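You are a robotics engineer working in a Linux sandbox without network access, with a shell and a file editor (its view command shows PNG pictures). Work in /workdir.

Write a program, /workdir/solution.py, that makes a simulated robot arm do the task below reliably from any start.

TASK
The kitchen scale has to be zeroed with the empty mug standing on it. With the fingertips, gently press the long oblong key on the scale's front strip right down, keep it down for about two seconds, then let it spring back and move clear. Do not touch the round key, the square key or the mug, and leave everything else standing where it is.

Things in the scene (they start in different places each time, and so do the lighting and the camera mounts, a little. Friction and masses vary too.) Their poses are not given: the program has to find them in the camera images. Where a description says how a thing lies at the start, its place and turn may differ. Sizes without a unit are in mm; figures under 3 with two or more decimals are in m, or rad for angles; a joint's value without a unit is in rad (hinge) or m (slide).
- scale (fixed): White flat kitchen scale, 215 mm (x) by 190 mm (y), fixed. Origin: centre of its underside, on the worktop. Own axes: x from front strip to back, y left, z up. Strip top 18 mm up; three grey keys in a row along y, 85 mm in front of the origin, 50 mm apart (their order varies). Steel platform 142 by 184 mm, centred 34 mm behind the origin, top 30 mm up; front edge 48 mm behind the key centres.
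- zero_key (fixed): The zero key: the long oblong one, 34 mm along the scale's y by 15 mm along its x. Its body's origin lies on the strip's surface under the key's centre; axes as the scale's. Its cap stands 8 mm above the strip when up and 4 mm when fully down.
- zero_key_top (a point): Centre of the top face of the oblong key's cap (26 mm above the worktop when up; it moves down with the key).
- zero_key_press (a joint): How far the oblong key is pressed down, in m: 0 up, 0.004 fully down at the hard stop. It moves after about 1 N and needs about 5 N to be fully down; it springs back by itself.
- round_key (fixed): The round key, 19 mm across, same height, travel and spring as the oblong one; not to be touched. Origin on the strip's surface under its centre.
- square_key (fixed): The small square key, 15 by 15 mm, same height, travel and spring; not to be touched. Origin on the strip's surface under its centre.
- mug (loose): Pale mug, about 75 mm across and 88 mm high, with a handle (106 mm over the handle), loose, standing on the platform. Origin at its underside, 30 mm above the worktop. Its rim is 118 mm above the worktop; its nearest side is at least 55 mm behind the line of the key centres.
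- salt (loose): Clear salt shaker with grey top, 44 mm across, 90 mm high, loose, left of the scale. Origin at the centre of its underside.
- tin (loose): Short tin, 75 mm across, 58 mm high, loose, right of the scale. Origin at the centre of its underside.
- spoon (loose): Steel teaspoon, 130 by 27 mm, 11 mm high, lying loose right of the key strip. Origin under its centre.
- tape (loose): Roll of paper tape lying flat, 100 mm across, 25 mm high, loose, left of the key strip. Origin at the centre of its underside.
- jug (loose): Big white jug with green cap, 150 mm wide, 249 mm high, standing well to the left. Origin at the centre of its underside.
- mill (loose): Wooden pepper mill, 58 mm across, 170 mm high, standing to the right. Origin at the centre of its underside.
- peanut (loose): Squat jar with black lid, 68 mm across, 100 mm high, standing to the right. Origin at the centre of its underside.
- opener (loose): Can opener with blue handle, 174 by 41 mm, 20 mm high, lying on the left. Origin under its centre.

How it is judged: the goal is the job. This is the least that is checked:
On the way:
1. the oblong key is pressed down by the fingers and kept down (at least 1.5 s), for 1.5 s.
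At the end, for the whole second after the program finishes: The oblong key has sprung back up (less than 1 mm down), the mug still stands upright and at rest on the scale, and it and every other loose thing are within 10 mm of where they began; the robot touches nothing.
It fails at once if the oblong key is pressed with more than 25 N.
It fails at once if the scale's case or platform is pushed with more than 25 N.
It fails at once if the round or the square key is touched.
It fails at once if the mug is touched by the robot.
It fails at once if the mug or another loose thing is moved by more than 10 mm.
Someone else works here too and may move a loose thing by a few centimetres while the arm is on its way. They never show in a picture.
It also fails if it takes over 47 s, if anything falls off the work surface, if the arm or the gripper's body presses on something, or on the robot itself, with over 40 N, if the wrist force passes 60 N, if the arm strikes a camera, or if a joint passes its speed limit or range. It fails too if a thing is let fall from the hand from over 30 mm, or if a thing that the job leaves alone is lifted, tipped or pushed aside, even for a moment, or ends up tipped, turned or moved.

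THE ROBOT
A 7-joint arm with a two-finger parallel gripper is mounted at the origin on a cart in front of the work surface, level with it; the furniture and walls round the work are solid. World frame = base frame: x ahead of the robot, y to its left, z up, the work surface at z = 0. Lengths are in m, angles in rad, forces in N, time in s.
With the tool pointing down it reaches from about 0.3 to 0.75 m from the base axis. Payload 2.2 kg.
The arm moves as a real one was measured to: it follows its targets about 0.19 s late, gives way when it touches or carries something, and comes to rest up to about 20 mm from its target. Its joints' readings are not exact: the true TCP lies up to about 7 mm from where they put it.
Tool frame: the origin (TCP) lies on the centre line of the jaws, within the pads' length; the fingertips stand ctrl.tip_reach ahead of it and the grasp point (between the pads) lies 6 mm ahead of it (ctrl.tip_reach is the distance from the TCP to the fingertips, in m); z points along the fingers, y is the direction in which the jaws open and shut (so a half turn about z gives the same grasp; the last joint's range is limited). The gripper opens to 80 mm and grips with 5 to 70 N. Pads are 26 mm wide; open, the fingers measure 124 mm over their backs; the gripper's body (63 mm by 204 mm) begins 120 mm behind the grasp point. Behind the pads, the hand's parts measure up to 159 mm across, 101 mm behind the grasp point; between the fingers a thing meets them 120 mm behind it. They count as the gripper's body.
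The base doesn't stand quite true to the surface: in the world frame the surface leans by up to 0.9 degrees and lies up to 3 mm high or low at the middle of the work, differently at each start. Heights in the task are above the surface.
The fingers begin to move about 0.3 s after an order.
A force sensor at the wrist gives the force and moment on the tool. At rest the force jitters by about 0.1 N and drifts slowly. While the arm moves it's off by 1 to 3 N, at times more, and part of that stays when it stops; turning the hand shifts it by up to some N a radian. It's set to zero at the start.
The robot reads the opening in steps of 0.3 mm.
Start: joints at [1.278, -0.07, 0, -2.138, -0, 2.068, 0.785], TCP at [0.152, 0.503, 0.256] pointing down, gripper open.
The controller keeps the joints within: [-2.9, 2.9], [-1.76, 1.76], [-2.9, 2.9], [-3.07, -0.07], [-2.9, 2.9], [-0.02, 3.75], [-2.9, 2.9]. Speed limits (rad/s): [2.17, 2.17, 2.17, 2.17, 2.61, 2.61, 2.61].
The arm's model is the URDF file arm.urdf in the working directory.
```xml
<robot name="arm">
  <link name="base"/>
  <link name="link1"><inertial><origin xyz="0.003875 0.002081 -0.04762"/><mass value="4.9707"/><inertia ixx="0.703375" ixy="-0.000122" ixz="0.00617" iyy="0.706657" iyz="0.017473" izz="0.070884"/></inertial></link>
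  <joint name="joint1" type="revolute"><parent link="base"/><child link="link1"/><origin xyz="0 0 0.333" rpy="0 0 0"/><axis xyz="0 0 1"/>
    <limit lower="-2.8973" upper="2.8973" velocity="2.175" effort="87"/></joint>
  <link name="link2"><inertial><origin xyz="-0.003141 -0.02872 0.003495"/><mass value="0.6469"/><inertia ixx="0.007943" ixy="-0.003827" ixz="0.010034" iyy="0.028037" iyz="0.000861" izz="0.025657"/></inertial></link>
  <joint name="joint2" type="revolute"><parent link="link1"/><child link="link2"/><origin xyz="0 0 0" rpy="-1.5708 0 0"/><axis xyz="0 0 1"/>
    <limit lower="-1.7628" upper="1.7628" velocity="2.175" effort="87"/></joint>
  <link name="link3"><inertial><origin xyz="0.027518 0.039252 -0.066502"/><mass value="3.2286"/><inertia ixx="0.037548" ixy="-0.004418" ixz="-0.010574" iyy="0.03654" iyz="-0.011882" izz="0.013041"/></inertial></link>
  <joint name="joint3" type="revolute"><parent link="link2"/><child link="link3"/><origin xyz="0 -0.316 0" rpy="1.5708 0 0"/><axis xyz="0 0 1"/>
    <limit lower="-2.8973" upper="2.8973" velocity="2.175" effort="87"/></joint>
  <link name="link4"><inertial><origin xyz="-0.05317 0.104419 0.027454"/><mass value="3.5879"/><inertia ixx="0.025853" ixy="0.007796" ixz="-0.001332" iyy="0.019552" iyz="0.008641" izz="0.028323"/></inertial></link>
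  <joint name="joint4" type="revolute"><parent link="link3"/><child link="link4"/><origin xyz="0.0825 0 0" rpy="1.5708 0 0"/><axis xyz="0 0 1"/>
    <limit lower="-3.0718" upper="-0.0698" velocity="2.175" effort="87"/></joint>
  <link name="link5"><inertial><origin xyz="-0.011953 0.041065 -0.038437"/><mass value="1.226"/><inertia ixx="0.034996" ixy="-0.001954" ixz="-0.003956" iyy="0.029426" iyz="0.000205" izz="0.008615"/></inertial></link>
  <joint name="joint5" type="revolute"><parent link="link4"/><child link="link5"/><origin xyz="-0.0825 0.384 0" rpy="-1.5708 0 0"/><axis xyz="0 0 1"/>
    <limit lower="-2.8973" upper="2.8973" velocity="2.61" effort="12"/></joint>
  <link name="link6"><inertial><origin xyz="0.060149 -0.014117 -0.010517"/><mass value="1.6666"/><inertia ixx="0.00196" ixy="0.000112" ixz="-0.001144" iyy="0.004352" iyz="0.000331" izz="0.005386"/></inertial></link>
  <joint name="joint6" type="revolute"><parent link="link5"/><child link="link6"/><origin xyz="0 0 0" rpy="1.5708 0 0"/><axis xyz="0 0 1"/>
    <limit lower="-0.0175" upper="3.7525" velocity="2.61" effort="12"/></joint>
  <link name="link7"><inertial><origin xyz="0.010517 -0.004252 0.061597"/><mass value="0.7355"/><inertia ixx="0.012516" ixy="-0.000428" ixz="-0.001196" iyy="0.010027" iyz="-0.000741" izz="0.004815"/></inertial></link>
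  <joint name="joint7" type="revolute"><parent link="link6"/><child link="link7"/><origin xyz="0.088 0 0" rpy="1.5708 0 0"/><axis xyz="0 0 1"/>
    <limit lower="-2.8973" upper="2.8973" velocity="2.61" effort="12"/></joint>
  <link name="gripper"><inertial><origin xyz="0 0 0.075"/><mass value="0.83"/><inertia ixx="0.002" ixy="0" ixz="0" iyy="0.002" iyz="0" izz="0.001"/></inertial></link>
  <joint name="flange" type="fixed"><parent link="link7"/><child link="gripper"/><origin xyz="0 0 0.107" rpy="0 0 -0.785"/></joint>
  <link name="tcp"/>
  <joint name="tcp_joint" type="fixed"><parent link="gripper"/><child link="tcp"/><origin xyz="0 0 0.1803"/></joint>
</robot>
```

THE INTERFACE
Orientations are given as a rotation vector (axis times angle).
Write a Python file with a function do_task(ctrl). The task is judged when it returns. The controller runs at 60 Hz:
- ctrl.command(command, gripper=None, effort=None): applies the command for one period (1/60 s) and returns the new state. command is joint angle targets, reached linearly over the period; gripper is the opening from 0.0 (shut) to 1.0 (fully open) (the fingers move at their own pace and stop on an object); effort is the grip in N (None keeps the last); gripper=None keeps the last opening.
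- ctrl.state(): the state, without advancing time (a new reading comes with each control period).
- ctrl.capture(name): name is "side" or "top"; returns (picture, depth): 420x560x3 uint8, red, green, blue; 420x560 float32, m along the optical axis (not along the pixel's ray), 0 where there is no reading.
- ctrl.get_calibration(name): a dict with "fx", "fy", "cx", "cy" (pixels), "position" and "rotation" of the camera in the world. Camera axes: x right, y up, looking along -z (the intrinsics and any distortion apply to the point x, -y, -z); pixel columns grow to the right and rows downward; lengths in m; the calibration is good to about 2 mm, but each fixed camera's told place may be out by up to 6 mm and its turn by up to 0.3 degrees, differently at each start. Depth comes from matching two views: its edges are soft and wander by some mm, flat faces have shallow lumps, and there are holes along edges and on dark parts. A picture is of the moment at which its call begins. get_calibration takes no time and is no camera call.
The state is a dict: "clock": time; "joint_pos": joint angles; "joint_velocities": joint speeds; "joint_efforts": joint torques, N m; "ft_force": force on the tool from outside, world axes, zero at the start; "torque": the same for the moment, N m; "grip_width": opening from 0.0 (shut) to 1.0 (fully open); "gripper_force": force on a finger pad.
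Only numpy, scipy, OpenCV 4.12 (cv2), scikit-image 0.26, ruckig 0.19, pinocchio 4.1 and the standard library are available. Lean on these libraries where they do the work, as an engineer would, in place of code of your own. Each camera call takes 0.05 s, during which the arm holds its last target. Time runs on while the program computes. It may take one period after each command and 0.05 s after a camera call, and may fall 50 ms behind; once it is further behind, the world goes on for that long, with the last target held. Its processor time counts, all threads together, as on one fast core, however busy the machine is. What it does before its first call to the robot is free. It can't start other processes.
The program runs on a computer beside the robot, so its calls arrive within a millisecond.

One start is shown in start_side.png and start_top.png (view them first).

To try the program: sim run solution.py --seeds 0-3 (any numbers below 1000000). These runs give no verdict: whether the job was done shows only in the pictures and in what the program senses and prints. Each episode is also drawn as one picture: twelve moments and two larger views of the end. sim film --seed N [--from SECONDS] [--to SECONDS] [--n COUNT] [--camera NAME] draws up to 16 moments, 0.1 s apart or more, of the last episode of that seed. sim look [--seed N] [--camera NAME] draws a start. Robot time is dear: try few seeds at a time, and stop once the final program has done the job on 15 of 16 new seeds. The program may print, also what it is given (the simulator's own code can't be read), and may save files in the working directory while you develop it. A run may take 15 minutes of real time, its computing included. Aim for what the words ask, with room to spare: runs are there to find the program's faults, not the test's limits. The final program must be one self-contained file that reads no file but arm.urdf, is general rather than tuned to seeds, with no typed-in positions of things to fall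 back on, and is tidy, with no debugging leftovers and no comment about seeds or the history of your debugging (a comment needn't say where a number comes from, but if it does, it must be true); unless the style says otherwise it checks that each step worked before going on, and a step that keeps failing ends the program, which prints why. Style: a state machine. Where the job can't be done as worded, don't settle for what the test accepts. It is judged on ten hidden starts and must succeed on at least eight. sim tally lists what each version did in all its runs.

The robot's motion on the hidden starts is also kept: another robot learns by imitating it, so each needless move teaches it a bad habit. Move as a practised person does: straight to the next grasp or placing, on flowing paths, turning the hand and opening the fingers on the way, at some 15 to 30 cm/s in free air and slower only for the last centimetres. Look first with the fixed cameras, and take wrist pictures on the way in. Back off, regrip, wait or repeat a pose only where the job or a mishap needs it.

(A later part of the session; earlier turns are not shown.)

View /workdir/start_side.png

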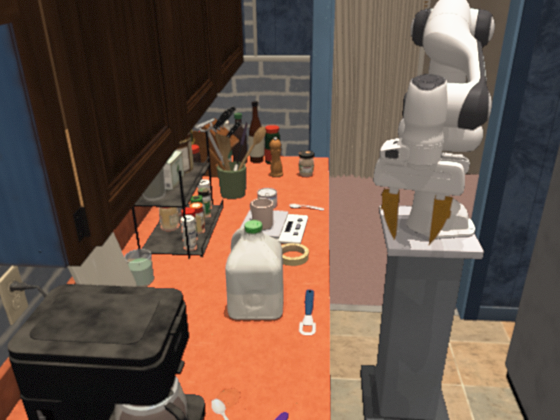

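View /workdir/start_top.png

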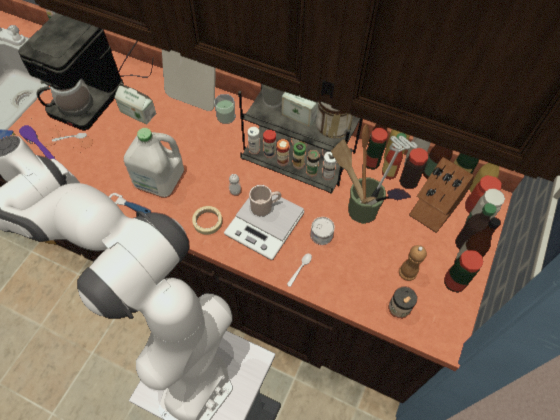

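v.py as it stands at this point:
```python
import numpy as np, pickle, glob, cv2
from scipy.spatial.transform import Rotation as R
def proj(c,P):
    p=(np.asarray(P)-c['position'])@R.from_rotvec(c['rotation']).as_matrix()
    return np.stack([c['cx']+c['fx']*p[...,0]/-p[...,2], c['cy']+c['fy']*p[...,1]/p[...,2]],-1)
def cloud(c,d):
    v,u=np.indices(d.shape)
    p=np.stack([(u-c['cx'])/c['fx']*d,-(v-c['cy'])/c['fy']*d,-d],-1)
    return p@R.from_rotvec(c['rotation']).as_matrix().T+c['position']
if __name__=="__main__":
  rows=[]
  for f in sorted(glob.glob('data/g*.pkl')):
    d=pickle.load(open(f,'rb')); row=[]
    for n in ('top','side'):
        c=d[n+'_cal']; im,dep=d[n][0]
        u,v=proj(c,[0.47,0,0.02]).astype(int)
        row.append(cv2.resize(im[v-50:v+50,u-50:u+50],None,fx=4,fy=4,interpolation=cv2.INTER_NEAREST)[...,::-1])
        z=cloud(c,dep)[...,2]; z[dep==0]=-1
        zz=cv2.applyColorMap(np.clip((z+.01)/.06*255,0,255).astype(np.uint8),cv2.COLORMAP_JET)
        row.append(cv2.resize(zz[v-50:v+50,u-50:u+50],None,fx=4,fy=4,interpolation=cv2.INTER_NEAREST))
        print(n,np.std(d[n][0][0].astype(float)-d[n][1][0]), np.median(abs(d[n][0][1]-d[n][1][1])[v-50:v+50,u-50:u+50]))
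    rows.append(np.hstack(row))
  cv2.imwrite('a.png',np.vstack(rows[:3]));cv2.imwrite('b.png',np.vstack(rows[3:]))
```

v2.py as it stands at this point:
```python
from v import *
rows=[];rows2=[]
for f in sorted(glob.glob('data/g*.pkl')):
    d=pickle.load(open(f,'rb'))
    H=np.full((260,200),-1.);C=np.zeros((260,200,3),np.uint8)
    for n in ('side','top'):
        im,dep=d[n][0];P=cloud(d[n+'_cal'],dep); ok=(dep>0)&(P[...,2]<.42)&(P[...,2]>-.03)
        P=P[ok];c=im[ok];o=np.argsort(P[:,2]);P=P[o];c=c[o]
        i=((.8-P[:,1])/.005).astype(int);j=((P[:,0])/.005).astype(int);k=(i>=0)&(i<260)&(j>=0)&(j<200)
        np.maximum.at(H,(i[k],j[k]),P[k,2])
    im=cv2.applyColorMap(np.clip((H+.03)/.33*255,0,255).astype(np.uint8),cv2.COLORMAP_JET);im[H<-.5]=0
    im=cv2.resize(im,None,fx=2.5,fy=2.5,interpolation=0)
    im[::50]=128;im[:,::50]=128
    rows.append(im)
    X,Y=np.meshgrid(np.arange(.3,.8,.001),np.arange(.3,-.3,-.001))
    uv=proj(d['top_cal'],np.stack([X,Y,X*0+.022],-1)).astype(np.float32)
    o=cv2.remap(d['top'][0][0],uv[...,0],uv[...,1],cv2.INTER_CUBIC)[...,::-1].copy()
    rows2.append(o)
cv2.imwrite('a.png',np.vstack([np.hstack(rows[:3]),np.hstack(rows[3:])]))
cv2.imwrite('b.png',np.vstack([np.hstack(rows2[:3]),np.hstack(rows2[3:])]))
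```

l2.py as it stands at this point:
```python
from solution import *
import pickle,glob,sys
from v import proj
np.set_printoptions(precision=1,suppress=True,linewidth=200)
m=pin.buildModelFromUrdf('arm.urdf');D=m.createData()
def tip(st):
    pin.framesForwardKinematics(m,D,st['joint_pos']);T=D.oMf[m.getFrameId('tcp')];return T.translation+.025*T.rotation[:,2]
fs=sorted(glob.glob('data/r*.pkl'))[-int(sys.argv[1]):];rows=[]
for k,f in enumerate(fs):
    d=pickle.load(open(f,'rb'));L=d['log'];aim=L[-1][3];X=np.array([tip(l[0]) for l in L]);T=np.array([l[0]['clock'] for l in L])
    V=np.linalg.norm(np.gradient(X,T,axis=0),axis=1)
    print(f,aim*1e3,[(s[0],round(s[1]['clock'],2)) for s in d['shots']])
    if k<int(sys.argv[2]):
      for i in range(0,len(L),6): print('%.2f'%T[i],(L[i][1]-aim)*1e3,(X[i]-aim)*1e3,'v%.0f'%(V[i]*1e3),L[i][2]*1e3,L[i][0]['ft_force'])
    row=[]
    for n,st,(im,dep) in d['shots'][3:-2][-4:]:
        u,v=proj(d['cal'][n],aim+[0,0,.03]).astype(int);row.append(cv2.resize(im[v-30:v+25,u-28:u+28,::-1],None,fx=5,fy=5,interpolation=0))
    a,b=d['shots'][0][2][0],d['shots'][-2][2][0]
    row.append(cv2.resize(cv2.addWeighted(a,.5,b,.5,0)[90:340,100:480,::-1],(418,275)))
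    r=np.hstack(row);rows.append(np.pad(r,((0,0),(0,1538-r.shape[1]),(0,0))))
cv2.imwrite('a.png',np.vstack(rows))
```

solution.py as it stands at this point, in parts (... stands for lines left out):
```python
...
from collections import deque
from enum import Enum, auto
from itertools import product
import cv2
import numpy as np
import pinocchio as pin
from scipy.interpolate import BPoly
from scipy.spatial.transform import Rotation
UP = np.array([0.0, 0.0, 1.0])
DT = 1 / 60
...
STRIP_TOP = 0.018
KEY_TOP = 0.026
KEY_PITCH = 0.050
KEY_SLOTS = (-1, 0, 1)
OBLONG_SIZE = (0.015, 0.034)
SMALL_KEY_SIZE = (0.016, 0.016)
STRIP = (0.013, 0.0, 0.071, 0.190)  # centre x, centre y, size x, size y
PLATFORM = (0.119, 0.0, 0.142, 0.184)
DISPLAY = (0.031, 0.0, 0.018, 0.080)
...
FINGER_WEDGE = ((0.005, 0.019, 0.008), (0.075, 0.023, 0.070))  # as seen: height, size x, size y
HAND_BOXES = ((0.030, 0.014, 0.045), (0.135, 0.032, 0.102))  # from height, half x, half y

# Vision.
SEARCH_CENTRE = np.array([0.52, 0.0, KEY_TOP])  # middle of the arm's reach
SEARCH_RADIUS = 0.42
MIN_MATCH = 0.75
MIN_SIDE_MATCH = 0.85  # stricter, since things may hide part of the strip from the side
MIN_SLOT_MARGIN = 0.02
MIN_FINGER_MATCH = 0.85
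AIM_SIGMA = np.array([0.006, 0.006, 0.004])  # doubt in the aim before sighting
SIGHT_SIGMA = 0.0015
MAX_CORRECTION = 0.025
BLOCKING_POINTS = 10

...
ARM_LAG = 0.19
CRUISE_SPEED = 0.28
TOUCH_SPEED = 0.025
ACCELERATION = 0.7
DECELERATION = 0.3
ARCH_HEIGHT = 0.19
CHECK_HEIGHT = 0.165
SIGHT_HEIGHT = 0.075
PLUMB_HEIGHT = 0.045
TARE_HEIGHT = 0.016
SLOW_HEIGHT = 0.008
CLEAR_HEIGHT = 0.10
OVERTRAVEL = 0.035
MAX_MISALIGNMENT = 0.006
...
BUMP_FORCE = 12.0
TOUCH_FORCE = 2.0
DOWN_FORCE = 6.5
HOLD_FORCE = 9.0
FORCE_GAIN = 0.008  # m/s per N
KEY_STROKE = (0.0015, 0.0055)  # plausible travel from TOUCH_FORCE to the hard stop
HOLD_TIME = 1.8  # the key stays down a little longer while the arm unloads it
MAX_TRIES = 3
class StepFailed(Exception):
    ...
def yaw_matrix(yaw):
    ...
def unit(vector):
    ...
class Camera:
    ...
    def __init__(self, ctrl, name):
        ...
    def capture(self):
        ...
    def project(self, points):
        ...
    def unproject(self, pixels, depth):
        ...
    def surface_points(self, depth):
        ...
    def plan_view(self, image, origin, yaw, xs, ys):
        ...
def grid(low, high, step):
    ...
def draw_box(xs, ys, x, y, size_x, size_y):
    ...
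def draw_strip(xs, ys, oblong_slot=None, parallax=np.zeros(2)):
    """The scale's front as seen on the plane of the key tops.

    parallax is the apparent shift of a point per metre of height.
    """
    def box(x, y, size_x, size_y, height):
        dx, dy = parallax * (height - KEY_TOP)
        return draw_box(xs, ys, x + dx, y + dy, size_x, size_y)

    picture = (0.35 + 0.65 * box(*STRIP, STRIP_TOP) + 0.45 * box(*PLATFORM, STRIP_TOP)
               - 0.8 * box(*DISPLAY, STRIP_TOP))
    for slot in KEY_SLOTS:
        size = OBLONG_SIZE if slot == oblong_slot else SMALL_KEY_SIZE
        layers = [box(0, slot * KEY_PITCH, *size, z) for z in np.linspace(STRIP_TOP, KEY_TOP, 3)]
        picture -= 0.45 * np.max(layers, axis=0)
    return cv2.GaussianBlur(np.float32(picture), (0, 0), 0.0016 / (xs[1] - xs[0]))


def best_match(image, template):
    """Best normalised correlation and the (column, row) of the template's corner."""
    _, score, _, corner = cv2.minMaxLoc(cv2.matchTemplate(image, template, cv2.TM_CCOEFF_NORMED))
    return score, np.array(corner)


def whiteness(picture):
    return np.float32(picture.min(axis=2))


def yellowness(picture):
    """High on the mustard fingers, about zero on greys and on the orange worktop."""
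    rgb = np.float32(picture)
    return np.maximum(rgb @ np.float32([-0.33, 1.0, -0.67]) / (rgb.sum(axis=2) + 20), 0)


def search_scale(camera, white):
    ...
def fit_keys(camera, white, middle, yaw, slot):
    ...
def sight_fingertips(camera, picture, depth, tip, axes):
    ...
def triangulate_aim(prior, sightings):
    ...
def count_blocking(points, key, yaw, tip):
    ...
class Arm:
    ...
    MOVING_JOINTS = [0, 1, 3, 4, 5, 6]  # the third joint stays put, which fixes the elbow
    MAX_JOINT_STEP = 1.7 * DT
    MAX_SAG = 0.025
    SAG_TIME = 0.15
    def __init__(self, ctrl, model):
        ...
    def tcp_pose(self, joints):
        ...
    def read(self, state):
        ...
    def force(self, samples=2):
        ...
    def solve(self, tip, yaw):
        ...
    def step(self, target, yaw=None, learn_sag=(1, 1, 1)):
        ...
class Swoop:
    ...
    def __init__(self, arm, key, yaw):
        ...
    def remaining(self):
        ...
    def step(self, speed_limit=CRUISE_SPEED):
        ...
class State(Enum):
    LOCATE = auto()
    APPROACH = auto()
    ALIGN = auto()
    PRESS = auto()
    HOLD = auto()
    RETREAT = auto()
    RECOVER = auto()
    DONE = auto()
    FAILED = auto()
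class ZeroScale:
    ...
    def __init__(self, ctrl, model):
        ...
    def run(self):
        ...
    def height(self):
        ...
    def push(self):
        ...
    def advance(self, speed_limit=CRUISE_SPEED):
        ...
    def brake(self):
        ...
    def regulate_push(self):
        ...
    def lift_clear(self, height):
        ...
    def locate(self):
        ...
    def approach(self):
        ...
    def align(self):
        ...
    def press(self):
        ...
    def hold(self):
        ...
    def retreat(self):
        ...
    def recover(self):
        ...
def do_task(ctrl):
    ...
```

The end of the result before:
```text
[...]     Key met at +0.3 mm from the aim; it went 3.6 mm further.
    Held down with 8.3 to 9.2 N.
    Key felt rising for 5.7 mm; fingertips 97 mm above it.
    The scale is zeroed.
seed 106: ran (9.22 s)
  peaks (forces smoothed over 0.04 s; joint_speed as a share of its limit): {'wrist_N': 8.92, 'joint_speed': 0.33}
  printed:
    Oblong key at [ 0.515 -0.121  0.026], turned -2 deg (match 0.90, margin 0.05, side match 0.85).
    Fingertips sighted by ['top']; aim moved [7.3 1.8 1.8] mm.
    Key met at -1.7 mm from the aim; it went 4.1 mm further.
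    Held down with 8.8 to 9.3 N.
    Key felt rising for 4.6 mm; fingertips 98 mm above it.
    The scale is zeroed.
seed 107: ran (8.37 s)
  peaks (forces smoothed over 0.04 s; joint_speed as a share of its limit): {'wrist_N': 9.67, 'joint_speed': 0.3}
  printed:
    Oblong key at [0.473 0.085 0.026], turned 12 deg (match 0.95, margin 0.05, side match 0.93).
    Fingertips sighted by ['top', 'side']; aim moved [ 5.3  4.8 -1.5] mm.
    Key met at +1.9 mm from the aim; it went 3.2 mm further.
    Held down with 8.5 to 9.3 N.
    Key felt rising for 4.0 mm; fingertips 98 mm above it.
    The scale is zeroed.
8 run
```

```bash
cd /workdir; sim look --seed 106 --camera top; sim film --seed 104 --from 2.0 --to 8 --n 12 --camera side; ls -t pics | head -12
```

```text
picture: /workdir/pics/look_1.png
picture: /workdir/pics/part_0_104.png
part_0_104.png
look_1.png
film_23_107.png
film_23_106.png
film_23_105.png
film_23_104.png
film_23_103.png
film_23_102.png
film_23_101.png
film_23_100.png
film_15_1.png
film_14_8.png
```

```bash
cd /workdir; python -c "
import cv2;i=cv2.imread('pics/look_1.png');print(i.shape);h,w=i.shape[:2];cv2.imwrite('a.png',cv2.resize(i[int(.35*h):int(.75*h),int(.38*w):int(.75*w)],None,fx=4,fy=4,interpolation=2))"
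```

View /workdir/a.png

View /workdir/pics/part_0_104.png

```text
(420, 560, 3)
```

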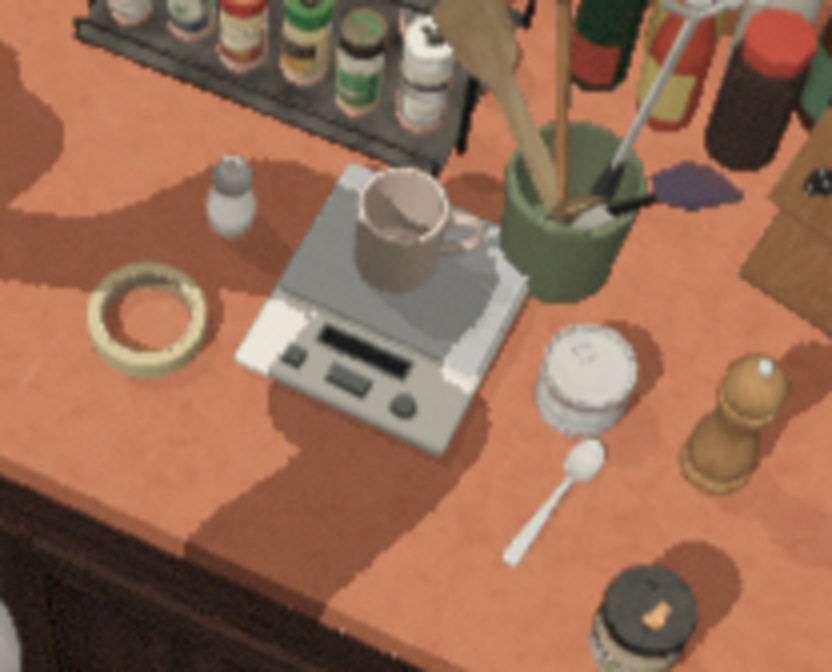

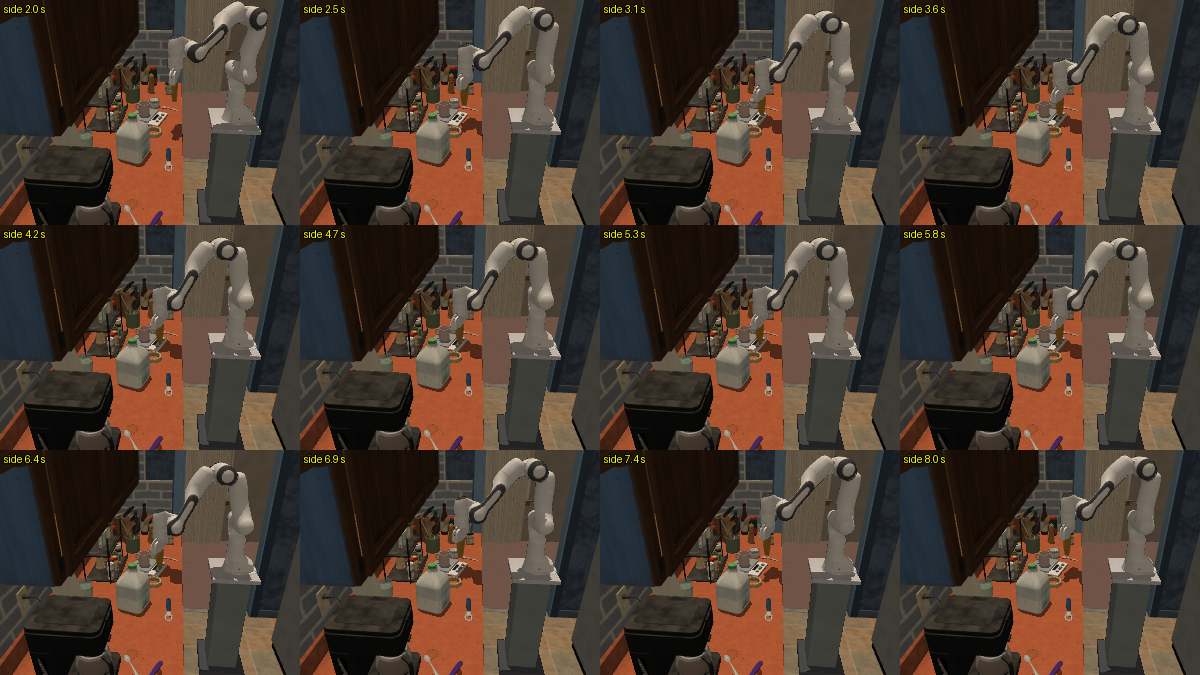

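```bash
cd /workdir; cp solution.py sol_old.py; python - <<'E'
s=open('solution.py').read()
a='''def whiteness(picture):
    return np.float32(picture.min(axis=2))
'''
assert a in s
s=s.replace(a,'''def whiteness(picture):
    """High on white and grey faces, lit or shaded; low on colours and on small dark marks."""
    surroundings = cv2.morphologyEx(picture.max(axis=2), cv2.MORPH_CLOSE, np.ones((9, 9), np.uint8))
    return np.float32(picture.min(axis=2)) / (np.float32(surroundings) + 10)
''').replace("0.45 * box(*PLATFORM","0.6 * box(*PLATFORM")
open('solution.py','w').write(s)
E
cat > off4.py <<'E'
import solution,sol_old,pickle,glob,cv2,numpy as np,io,contextlib,pinocchio as pin
from v import proj
np.set_printoptions(precision=3,suppress=True,linewidth=200);cv2.setNumThreads(1)
m=pin.buildModelFromUrdf('arm.urdf')
class C:
    tip_reach=.025
    def __init__(s,cal,im): s.cal=cal;s.im=im
    def get_calibration(s,n): return s.cal[n]
    def capture(s,n): return s.im[n],None
    def state(s): return dict(clock=0,joint_pos=np.array([1.278,-.07,0,-2.138,0,2.068,.785]),ft_force=np.zeros(3))
S=[]
for f in sorted(glob.glob('data/g*.pkl')):
    d=pickle.load(open(f,'rb'));S.append(({n:d[n+'_cal'] for n in('top','side')},{n:d[n][0][0] for n in('top','side')}))
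for f in sorted(glob.glob('data/r*.pkl'))[3:6]:
    d=pickle.load(open(f,'rb'));S.append((d['cal'],{s[0]:s[2][0] for s in d['shots'][:2]}))
import re
def loc(M,cal,im):
    z=M.ZeroScale(C(cal,im),m);b=io.StringIO()
    try:
        with contextlib.redirect_stdout(b): z.locate()
    except M.StepFailed as e: return None
    return z.aim,z.key_seen.get(z.side),[float(x) for x in re.findall(r'(?:match|margin) ([\d.]+\d)',b.getvalue())],M.search_scale(z.top,M.whiteness(im['top']))[0]
for M in (sol_old,solution):
    rng=np.random.default_rng(0);fail=0;E=[];Es=[];sc=[];ns=0
    for cal,im in S:
        r0=loc(sol_old,cal,im);r=loc(M,cal,im);print(r[2],round(r[3],2),(r[0]-r0[0])*1e3,(r[1]-r0[1])*1e3)
        for t in range(20):
            c=r0[0]+np.r_[rng.uniform(-.04,.05),rng.uniform(-.09,.09),0];a=rng.uniform(0,6.28);u=np.array([np.cos(a),np.sin(a),0]);w=np.array([-u[1],u[0],0]);W=rng.choice([.05,.1,.3]);k=rng.uniform(.45,.7)
            i2={}
            for n in im:
                mk=np.zeros((420,560),np.uint8);cv2.fillConvexPoly(mk,np.int32(proj(cal[n],[c-.3*w,c+.3*w,c+.3*w+W*u,c-.3*w+W*u])),255,cv2.LINE_AA)
                i2[n]=np.uint8(im[n]*(1-(1-k)*cv2.GaussianBlur(mk,(0,0),.6)/255)[...,None])
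            q=loc(M,cal,i2)
            if q is None: fail+=1;continue
            E.append(np.linalg.norm(q[0]-r0[0]));sc.append(q[2]+[q[3]])
            if q[1] is None: ns+=1
            else: Es.append(np.linalg.norm(q[1]-r0[1]))
    print(M.__name__,'fail',fail,'noside',ns,'err',np.percentile(E,[50,95,100])*1e3,np.percentile(Es,[50,95,100])*1e3,'min',np.min(sc,0),np.percentile(sc,5,0))
E
python off4.py
```

```text
[0.97, 0.05, 0.95] 0.91 [0. 0. 0.] [0. 0. 0.]
[0.98, 0.06, 0.95] 0.94 [0. 0. 0.] [0. 0. 0.]
[0.97, 0.05, 0.92] 0.94 [0. 0. 0.] [0. 0. 0.]
[0.97, 0.06, 0.91] 0.92 [0. 0. 0.] [0. 0. 0.]
[0.97, 0.05, 0.94] 0.92 [0. 0. 0.] [0. 0. 0.]
[0.97, 0.05, 0.93] 0.94 [0. 0. 0.] [0. 0. 0.]
[0.96, 0.06, 0.94] 0.94 [0. 0. 0.] [0. 0. 0.]
[0.97, 0.05, 0.93] 0.88 [0. 0. 0.] [0. 0. 0.]
[0.97, 0.05, 0.95] 0.94 [0. 0. 0.] [0. 0. 0.]
sol_old fail 102 noside 30 err [  0.464   1.904 101.071] [0.212 1.081 1.831] min [0.77  0.02  0.68  0.755] [0.809 0.03  0.739 0.76 ]
[0.98, 0.06, 0.95] 0.91 [-0.001  0.031  0.   ] [-0.004  0.024  0.   ]
[0.98, 0.05, 0.95] 0.92 [-0.002  0.042  0.   ] [-0.018 -0.165  0.   ]
[0.97, 0.05, 0.92] 0.93 [-0.016  0.028  0.   ] [ 0.013 -0.137  0.   ]
[0.97, 0.06, 0.91] 0.91 [-0.008  0.038  0.   ] [ 0.008 -0.173  0.   ]
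[0.98, 0.05, 0.94] 0.91 [ 0.03  -0.036  0.   ] [-0.126  0.055  0.   ]
[0.97, 0.05, 0.93] 0.94 [-0.009  0.033  0.   ] [0.003 0.012 0.   ]
[0.97, 0.06, 0.94] 0.93 [0.014 0.008 0.   ] [ 0.017 -0.176  0.   ]
[0.97, 0.05, 0.93] 0.87 [-0.011  0.031  0.   ] [ 0.006 -0.005  0.   ]
[0.97, 0.04, 0.95] 0.92 [-0.003  0.062  0.   ] [-0.001 -0.018  0.   ]
solution fail 1 noside 15 err [0.18  0.869 1.697] [0.177 0.879 2.229] min [0.93  0.02  0.66  0.868] [0.949 0.03  0.829 0.874]
```

```bash
cd /workdir; sed '/^for M in/,$d' off4.py > off5.py; cat >> off5.py <<'E'
M=solution;rng=np.random.default_rng(1);out=[]
for cal,im in S:
    z=M.ZeroScale(C(cal,im),m);r=loc(M,cal,im);w=M.whiteness(im['top']);_,mid,yaw=M.search_scale(z.top,w)
    slot=max(M.KEY_SLOTS,key=lambda k:M.fit_keys(z.top,w,mid,yaw,k)[0])
    for t in range(60):
        i2=im['side'].copy();u,v=proj(cal['side'],mid);g=int(rng.uniform(150,230))
        cv2.circle(i2,(int(u-rng.uniform(5,30)),int(v+rng.uniform(15,35))),26,(g,g-5,g-20),-1,cv2.LINE_AA)
        s,k,_=M.fit_keys(z.side,M.whiteness(i2),mid,yaw,slot);e=k-r[1];d=M.unit(k-z.side.position);out.append((s,np.linalg.norm(e-d*(d@e))*1e3))
out=np.array(out)
for lo in np.arange(.5,.96,.05):
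    k=(out[:,0]>lo)&(out[:,0]<=lo+.05)
    if k.any(): print('%.2f'%lo,k.sum(),np.percentile(out[k,1],[50,95,100]))
E
python off5.py
```

```text
0.50 33 [0.788 2.225 2.263]
0.55 36 [0.595 2.278 2.347]
0.60 27 [0.714 1.54  1.884]
0.65 31 [0.518 1.227 1.753]
0.70 21 [0.5   1.244 1.268]
0.75 35 [0.49  1.136 1.175]
0.80 29 [0.351 1.012 1.184]
0.85 31 [0.249 0.874 1.004]
0.90 67 [0.207 0.727 0.988]
0.95 17 [0.135 0.199 0.296]
```

```bash
cd /workdir; sed -i 's/^MIN_SIDE_MATCH.*/MIN_SIDE_MATCH = 0.65  # looser, since things may hide part of the strip from the side/; s/^MIN_SLOT_MARGIN = 0.02/MIN_SLOT_MARGIN = 0.012/' solution.py; sim run solution.py --seeds 200-207 | grep -v -e drawn -e printed
```

```text
seed 200: ran (8.38 s)
  peaks (forces smoothed over 0.04 s; joint_speed as a share of its limit): {'wrist_N': 9.34, 'joint_speed': 0.3}
    Oblong key at [0.471 0.089 0.026], turned -8 deg (match 0.97, margin 0.05, side match 0.94).
    Fingertips sighted by ['top', 'side']; aim moved [ 8.3  2.6 -0.7] mm.
    Key met at +2.2 mm from the aim; it went 3.6 mm further.
    Held down with 8.9 to 9.2 N.
    Key felt rising for 4.4 mm; fingertips 97 mm above it.
    The scale is zeroed.
seed 201: ran (8.43 s)
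  peaks (forces smoothed over 0.04 s; joint_speed as a share of its limit): {'wrist_N': 9.6, 'joint_speed': 0.31}
    Oblong key at [0.464 0.064 0.026], turned -3 deg (match 0.97, margin 0.05, side match 0.92).
    Fingertips sighted by ['top', 'side']; aim moved [ 6.1 -3.3 -3. ] mm.
    Key met at +1.1 mm from the aim; it went 3.3 mm further.
    Held down with 8.9 to 9.4 N.
    Key felt rising for 4.8 mm; fingertips 97 mm above it.
    The scale is zeroed.
seed 202: ran (8.65 s)
  peaks (forces smoothed over 0.04 s; joint_speed as a share of its limit): {'wrist_N': 9.16, 'joint_speed': 0.29}
    Oblong key at [0.497 0.082 0.026], turned 12 deg (match 0.97, margin 0.05, side match 0.93).
    Fingertips sighted by ['top', 'side']; aim moved [-0.6 -2.4  0.5] mm.
    Key met at -1.4 mm from the aim; it went 3.2 mm further.
    Held down with 8.6 to 9.4 N.
    Key felt rising for 4.8 mm; fingertips 98 mm above it.
    The scale is zeroed.
seed 203: ran (8.83 s)
  peaks (forces smoothed over 0.04 s; joint_speed as a share of its limit): {'wrist_N': 9.34, 'joint_speed': 0.3}
    Oblong key at [0.51  0.063 0.026], turned -5 deg (match 0.98, margin 0.06, side match 0.96).
    Fingertips sighted by ['top', 'side']; aim moved [  6.9 -14.1   3.1] mm.
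    Key met at -0.5 mm from the aim; it went 3.3 mm further.
    Held down with 8.6 to 9.1 N.
    Key felt rising for 4.9 mm; fingertips 98 mm above it.
    The scale is zeroed.
seed 204: ran (8.42 s)
  peaks (forces smoothed over 0.04 s; joint_speed as a share of its limit): {'wrist_N': 9.08, 'joint_speed': 0.28}
    Oblong key at [0.505 0.184 0.026], turned -7 deg (match 0.98, margin 0.05, side match 0.95).
    Fingertips sighted by ['top', 'side']; aim moved [-1.8  2.2  4.5] mm.
    Key met at -0.3 mm from the aim; it went 3.5 mm further.
    Held down with 8.4 to 9.3 N.
    Key felt rising for 4.3 mm; fingertips 98 mm above it.
    The scale is zeroed.
seed 205: ran (8.25 s)
  peaks (forces smoothed over 0.04 s; joint_speed as a share of its limit): {'wrist_N': 9.51, 'joint_speed': 0.3}
    Oblong key at [0.448 0.116 0.026], turned 4 deg (match 0.98, margin 0.06, side match 0.90).
    Fingertips sighted by ['top', 'side']; aim moved [ 5.4 -2.5  1.1] mm.
    Key met at -0.2 mm from the aim; it went 3.7 mm further.
    Held down with 9.0 to 9.5 N.
    Key felt rising for 6.0 mm; fingertips 96 mm above it.
    The scale is zeroed.
seed 206: ran (8.72 s)
  peaks (forces smoothed over 0.04 s; joint_speed as a share of its limit): {'wrist_N': 9.55, 'joint_speed': 0.3}
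    Oblong key at [0.509 0.056 0.026], turned -8 deg (match 0.98, margin 0.07, side match 0.93).
    Fingertips sighted by ['top', 'side']; aim moved [12.2  2.5 -2.5] mm.
    Key met at +0.9 mm from the aim; it went 3.3 mm further.
    Held down with 8.3 to 9.2 N.
    Key felt rising for 3.9 mm; fingertips 98 mm above it.
    The scale is zeroed.
seed 207: ran (8.48 s)
  peaks (forces smoothed over 0.04 s; joint_speed as a share of its limit): {'wrist_N': 9.88, 'joint_speed': 0.34}
    Oblong key at [ 0.442 -0.004  0.026], turned -4 deg (match 0.97, margin 0.06, side match 0.92).
    Fingertips sighted by ['top', 'side']; aim moved [ 7.8 -3.7  2.6] mm.
    Key met at +1.9 mm from the aim; it went 3.3 mm further.
    Held down with 9.0 to 9.6 N.
    Key felt rising for 5.4 mm; fingertips 97 mm above it.
    The scale is zeroed.
8 run
```

```bash
cd /workdir; sim run solution.py --seeds 208-215 | grep -v -e drawn -e printed; sim tally solution.py
python - <<'E'
import cv2,glob,numpy as np
t=[]
for s in range(200,216):
    i=cv2.imread(glob.glob(f'pics/film_*_{s}.png')[0]);c=i[675:,:600][130:360,130:500].copy();cv2.putText(c,str(s),(3,18),0,.6,(255,255,0),2);t.append(c)
cv2.imwrite('a.png',np.vstack([np.hstack(t[k:k+4]) for k in range(0,16,4)]))
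E
```

View /workdir/a.png

```text
seed 208: ran (8.35 s)
  peaks (forces smoothed over 0.04 s; joint_speed as a share of its limit): {'wrist_N': 9.22, 'joint_speed': 0.29}
    Oblong key at [0.471 0.144 0.026], turned 7 deg (match 0.98, margin 0.05, side match 0.95).
    Fingertips sighted by ['top', 'side']; aim moved [ 4.9 -1.6  4.6] mm.
    Key met at -1.3 mm from the aim; it went 3.7 mm further.
    Held down with 9.2 to 9.6 N.
    Key felt rising for 5.5 mm; fingertips 98 mm above it.
    The scale is zeroed.
seed 209: ran (8.48 s)
  peaks (forces smoothed over 0.04 s; joint_speed as a share of its limit): {'wrist_N': 9.08, 'joint_speed': 0.32}
    Oblong key at [0.492 0.132 0.026], turned -22 deg (match 0.98, margin 0.06, side match 0.92).
    Fingertips sighted by ['top', 'side']; aim moved [8.  6.4 3.7] mm.
    Key met at -0.8 mm from the aim; it went 3.3 mm further.
    Held down with 8.9 to 9.3 N.
    Key felt rising for 4.5 mm; fingertips 98 mm above it.
    The scale is zeroed.
seed 210: ran (8.78 s)
  peaks (forces smoothed over 0.04 s; joint_speed as a share of its limit): {'wrist_N': 9.8, 'joint_speed': 0.31}
    Oblong key at [0.487 0.006 0.026], turned 5 deg (match 0.98, margin 0.05, side match 0.94).
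    Fingertips sighted by ['top', 'side']; aim moved [ 6.7  8.  -0.7] mm.
    Key met at +0.7 mm from the aim; it went 3.0 mm further.
    Held down with 8.4 to 9.4 N.
    Key felt rising for 4.1 mm; fingertips 98 mm above it.
    The scale is zeroed.
seed 211: ran (8.97 s)
  peaks (forces smoothed over 0.04 s; joint_speed as a share of its limit): {'wrist_N': 9.53, 'joint_speed': 0.35}
    Oblong key at [ 0.452 -0.079  0.026], turned -19 deg (match 0.96, margin 0.06, side match 0.91).
    Fingertips sighted by ['top']; aim moved [7.2 0.1 1.4] mm.
    Key met at -1.6 mm from the aim; it went 3.7 mm further.
    Held down with 8.8 to 9.3 N.
    Key felt rising for 5.3 mm; fingertips 98 mm above it.
    The scale is zeroed.
seed 212: ran (8.87 s)
  peaks (forces smoothed over 0.04 s; joint_speed as a share of its limit): {'wrist_N': 9.43, 'joint_speed': 0.32}
    Oblong key at [ 0.497 -0.053  0.026], turned 13 deg (match 0.97, margin 0.06, side match 0.92).
    Fingertips sighted by ['top', 'side']; aim moved [-0.3 -1.3  1.6] mm.
    Key met at +2.1 mm from the aim; it went 3.5 mm further.
    Held down with 8.3 to 9.3 N.
    Key felt rising for 4.5 mm; fingertips 98 mm above it.
    The scale is zeroed.
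seed 213: ran (8.6 s)
  peaks (forces smoothed over 0.04 s; joint_speed as a share of its limit): {'wrist_N': 9.42, 'joint_speed': 0.31}
    Oblong key at [0.467 0.071 0.026], turned -4 deg (match 0.98, margin 0.06, side match 0.96).
    Fingertips sighted by ['top', 'side']; aim moved [ 7.  -7.   1.4] mm.
    Key met at -0.1 mm from the aim; it went 3.3 mm further.
    Held down with 8.8 to 9.1 N.
    Key felt rising for 5.1 mm; fingertips 97 mm above it.
    The scale is zeroed.
seed 214: ran (8.35 s)
  peaks (forces smoothed over 0.04 s; joint_speed as a share of its limit): {'wrist_N': 9.72, 'joint_speed': 0.29}
    Oblong key at [0.47  0.122 0.026], turned 15 deg (match 0.97, margin 0.06, side match 0.92).
    Fingertips sighted by ['top']; aim moved [5.4 4.3 1.8] mm.
    Key met at +0.3 mm from the aim; it went 3.2 mm further.
    Held down with 8.5 to 9.3 N.
    Key felt rising for 4.0 mm; fingertips 97 mm above it.
    The scale is zeroed.
seed 215: ran (8.58 s)
  peaks (forces smoothed over 0.04 s; joint_speed as a share of its limit): {'wrist_N': 9.72, 'joint_speed': 0.33}
    Oblong key at [ 0.451 -0.004  0.026], turned -6 deg (match 0.96, margin 0.06, side match 0.92).
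    Fingertips sighted by ['top']; aim moved [ 5.3 -2.2  0.8] mm.
    Key met at +0.5 mm from the aim; it went 2.7 mm further.
    Held down with 8.7 to 9.1 N.
    Key felt rising for 3.9 mm; fingertips 97 mm above it.
    The scale is zeroed.
8 run
version 1, grab.py: 6 runs, on seeds 0-5; peak wrist force 0 N, highest fall 0 mm, largest shift of a thing to be left alone 3 mm
version 2, exp.py: 2 runs, on seeds 3-4; peak wrist force 9 N, highest fall 0 mm, largest shift of a thing to be left alone 3 mm
version 3, dev.py: 4 runs, on seeds 0-1,5-6; peak wrist force 10 N, highest fall 0 mm, largest shift of a thing to be left alone 2 mm
version 4, dev.py: 2 runs, on seeds 7-8; peak wrist force 10 N, highest fall 0 mm, largest shift of a thing to be left alone 0 mm
version 5, dev_miss.py: 1 runs, on seeds 1; peak wrist force 10 N, highest fall 0 mm, largest shift of a thing to be left alone 1 mm
version 6, solution.py: 8 runs, on seeds 100-107; peak wrist force 10 N, highest fall 0 mm, largest shift of a thing to be left alone 3 mm
version 7, solution.py as it stands: 16 runs, on seeds 200-215; peak wrist force 10 N, highest fall 0 mm, largest shift of a thing to be left alone 3 mm
```

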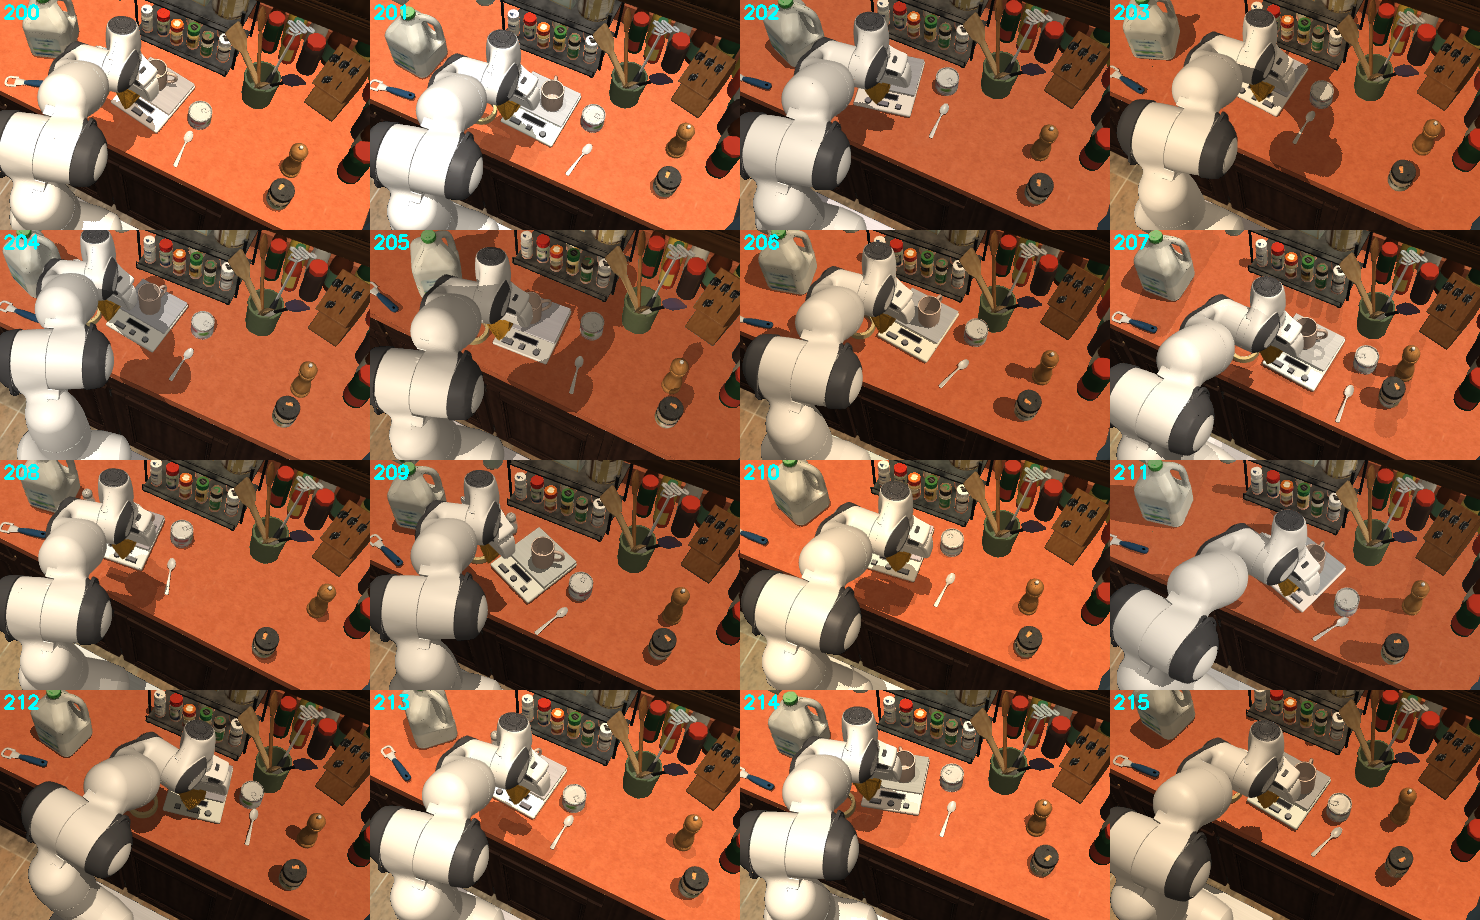

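```bash
cd /workdir; mkdir -p chk; for s in $(seq 200 215); do p=$(sim film --seed $s --from 0 --to 5.5 --n 2 --camera top | grep -o '/workdir.*png'); cp $p chk/$s.png; done
python - <<'E'
import cv2,numpy as np
t=[]
for s in range(200,216):
    i=cv2.imread(f'chk/{s}.png');h,w=i.shape[:2]
    W=int(round(h*4/3));k=W/560
    c=np.hstack([cv2.resize(i[int(185*k):int(285*k),o+int(195*k):o+int(315*k)],(240,200),interpolation=2) for o in (0,W)]);cv2.putText(c,str(s),(3,18),0,.6,(255,255,0),2);t.append(c)
print(i.shape);t+=[t[0]*0]*2
cv2.imwrite('a.png',np.vstack([np.hstack(t[k:k+3]) for k in range(0,18,3)]))
E
```

View /workdir/a.png

```text
(450, 1200, 3)
```

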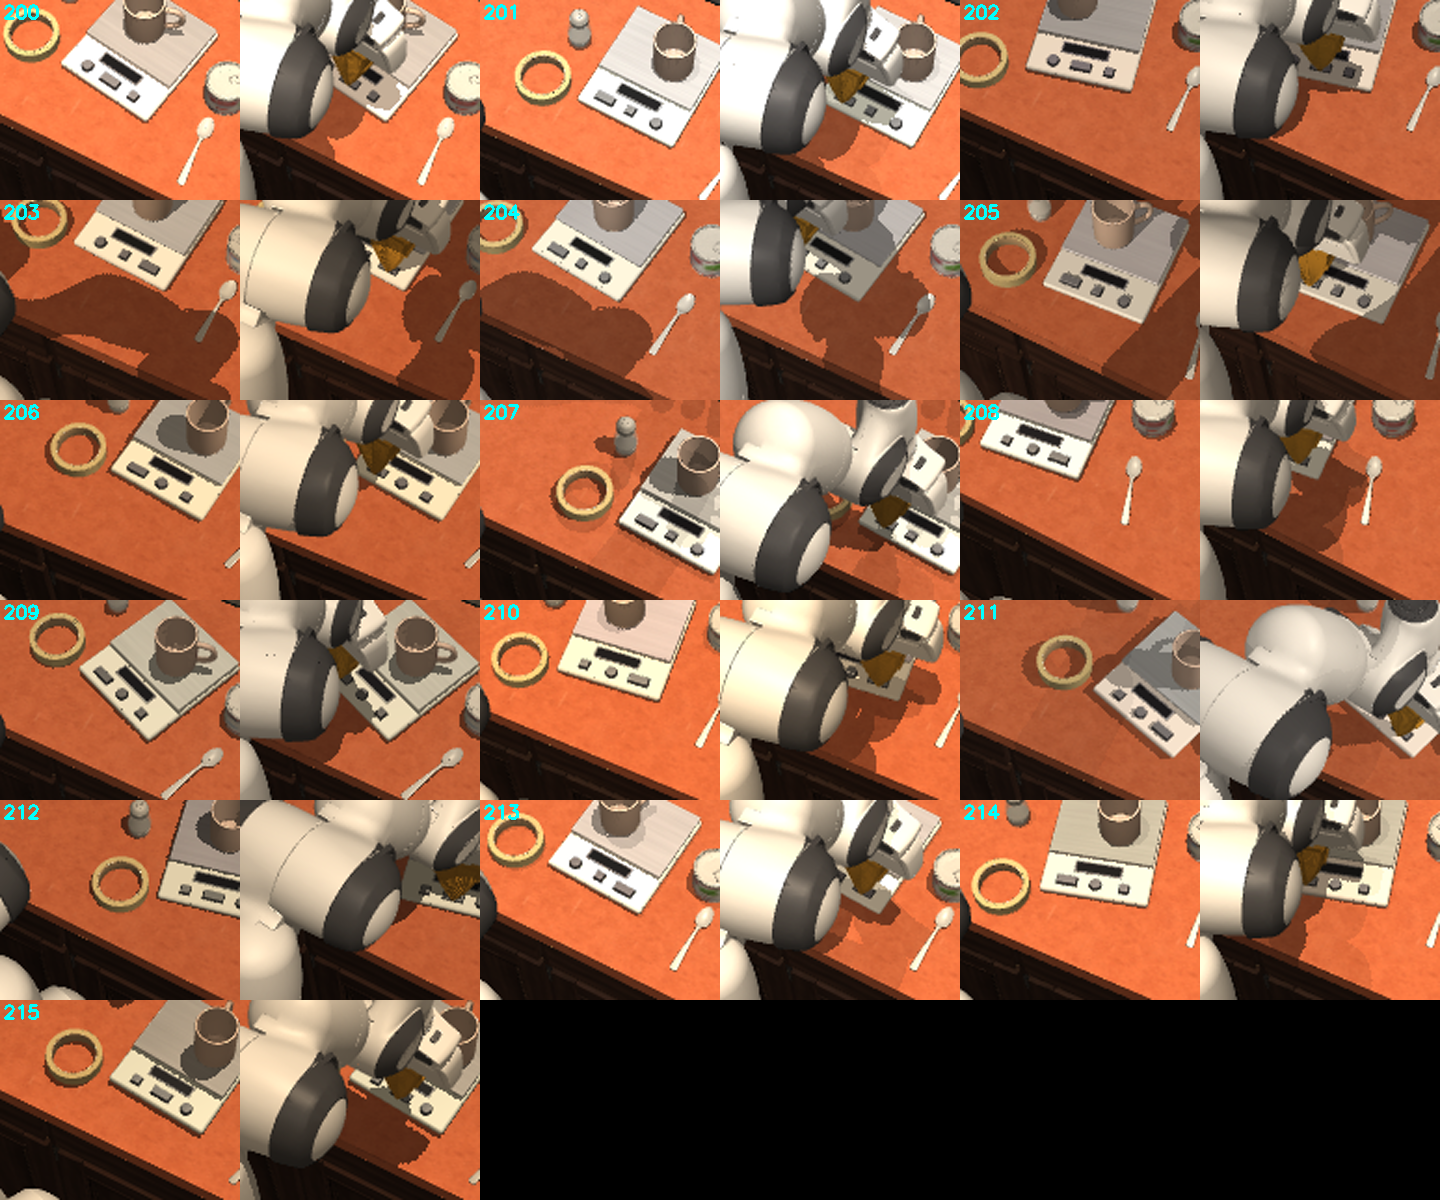

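```bash
cd /workdir; mkdir -p dev; mv grab.py v.py v2.py per.py exp.py l.py l2.py f.py off*.py dev.py dev_miss.py sol_old.py wrap.txt a.png b.png chk data dev/; rm -rf __pycache__; ls; sim tally solution.py | tail -1
```

```text
arm.urdf
dev
pics
solution.py
start_side.png
start_top.png
version 7, solution.py as it stands: 16 runs, on seeds 200-215; peak wrist force 10 N, highest fall 0 mm, largest shift of a thing to be left alone 3 mm
```

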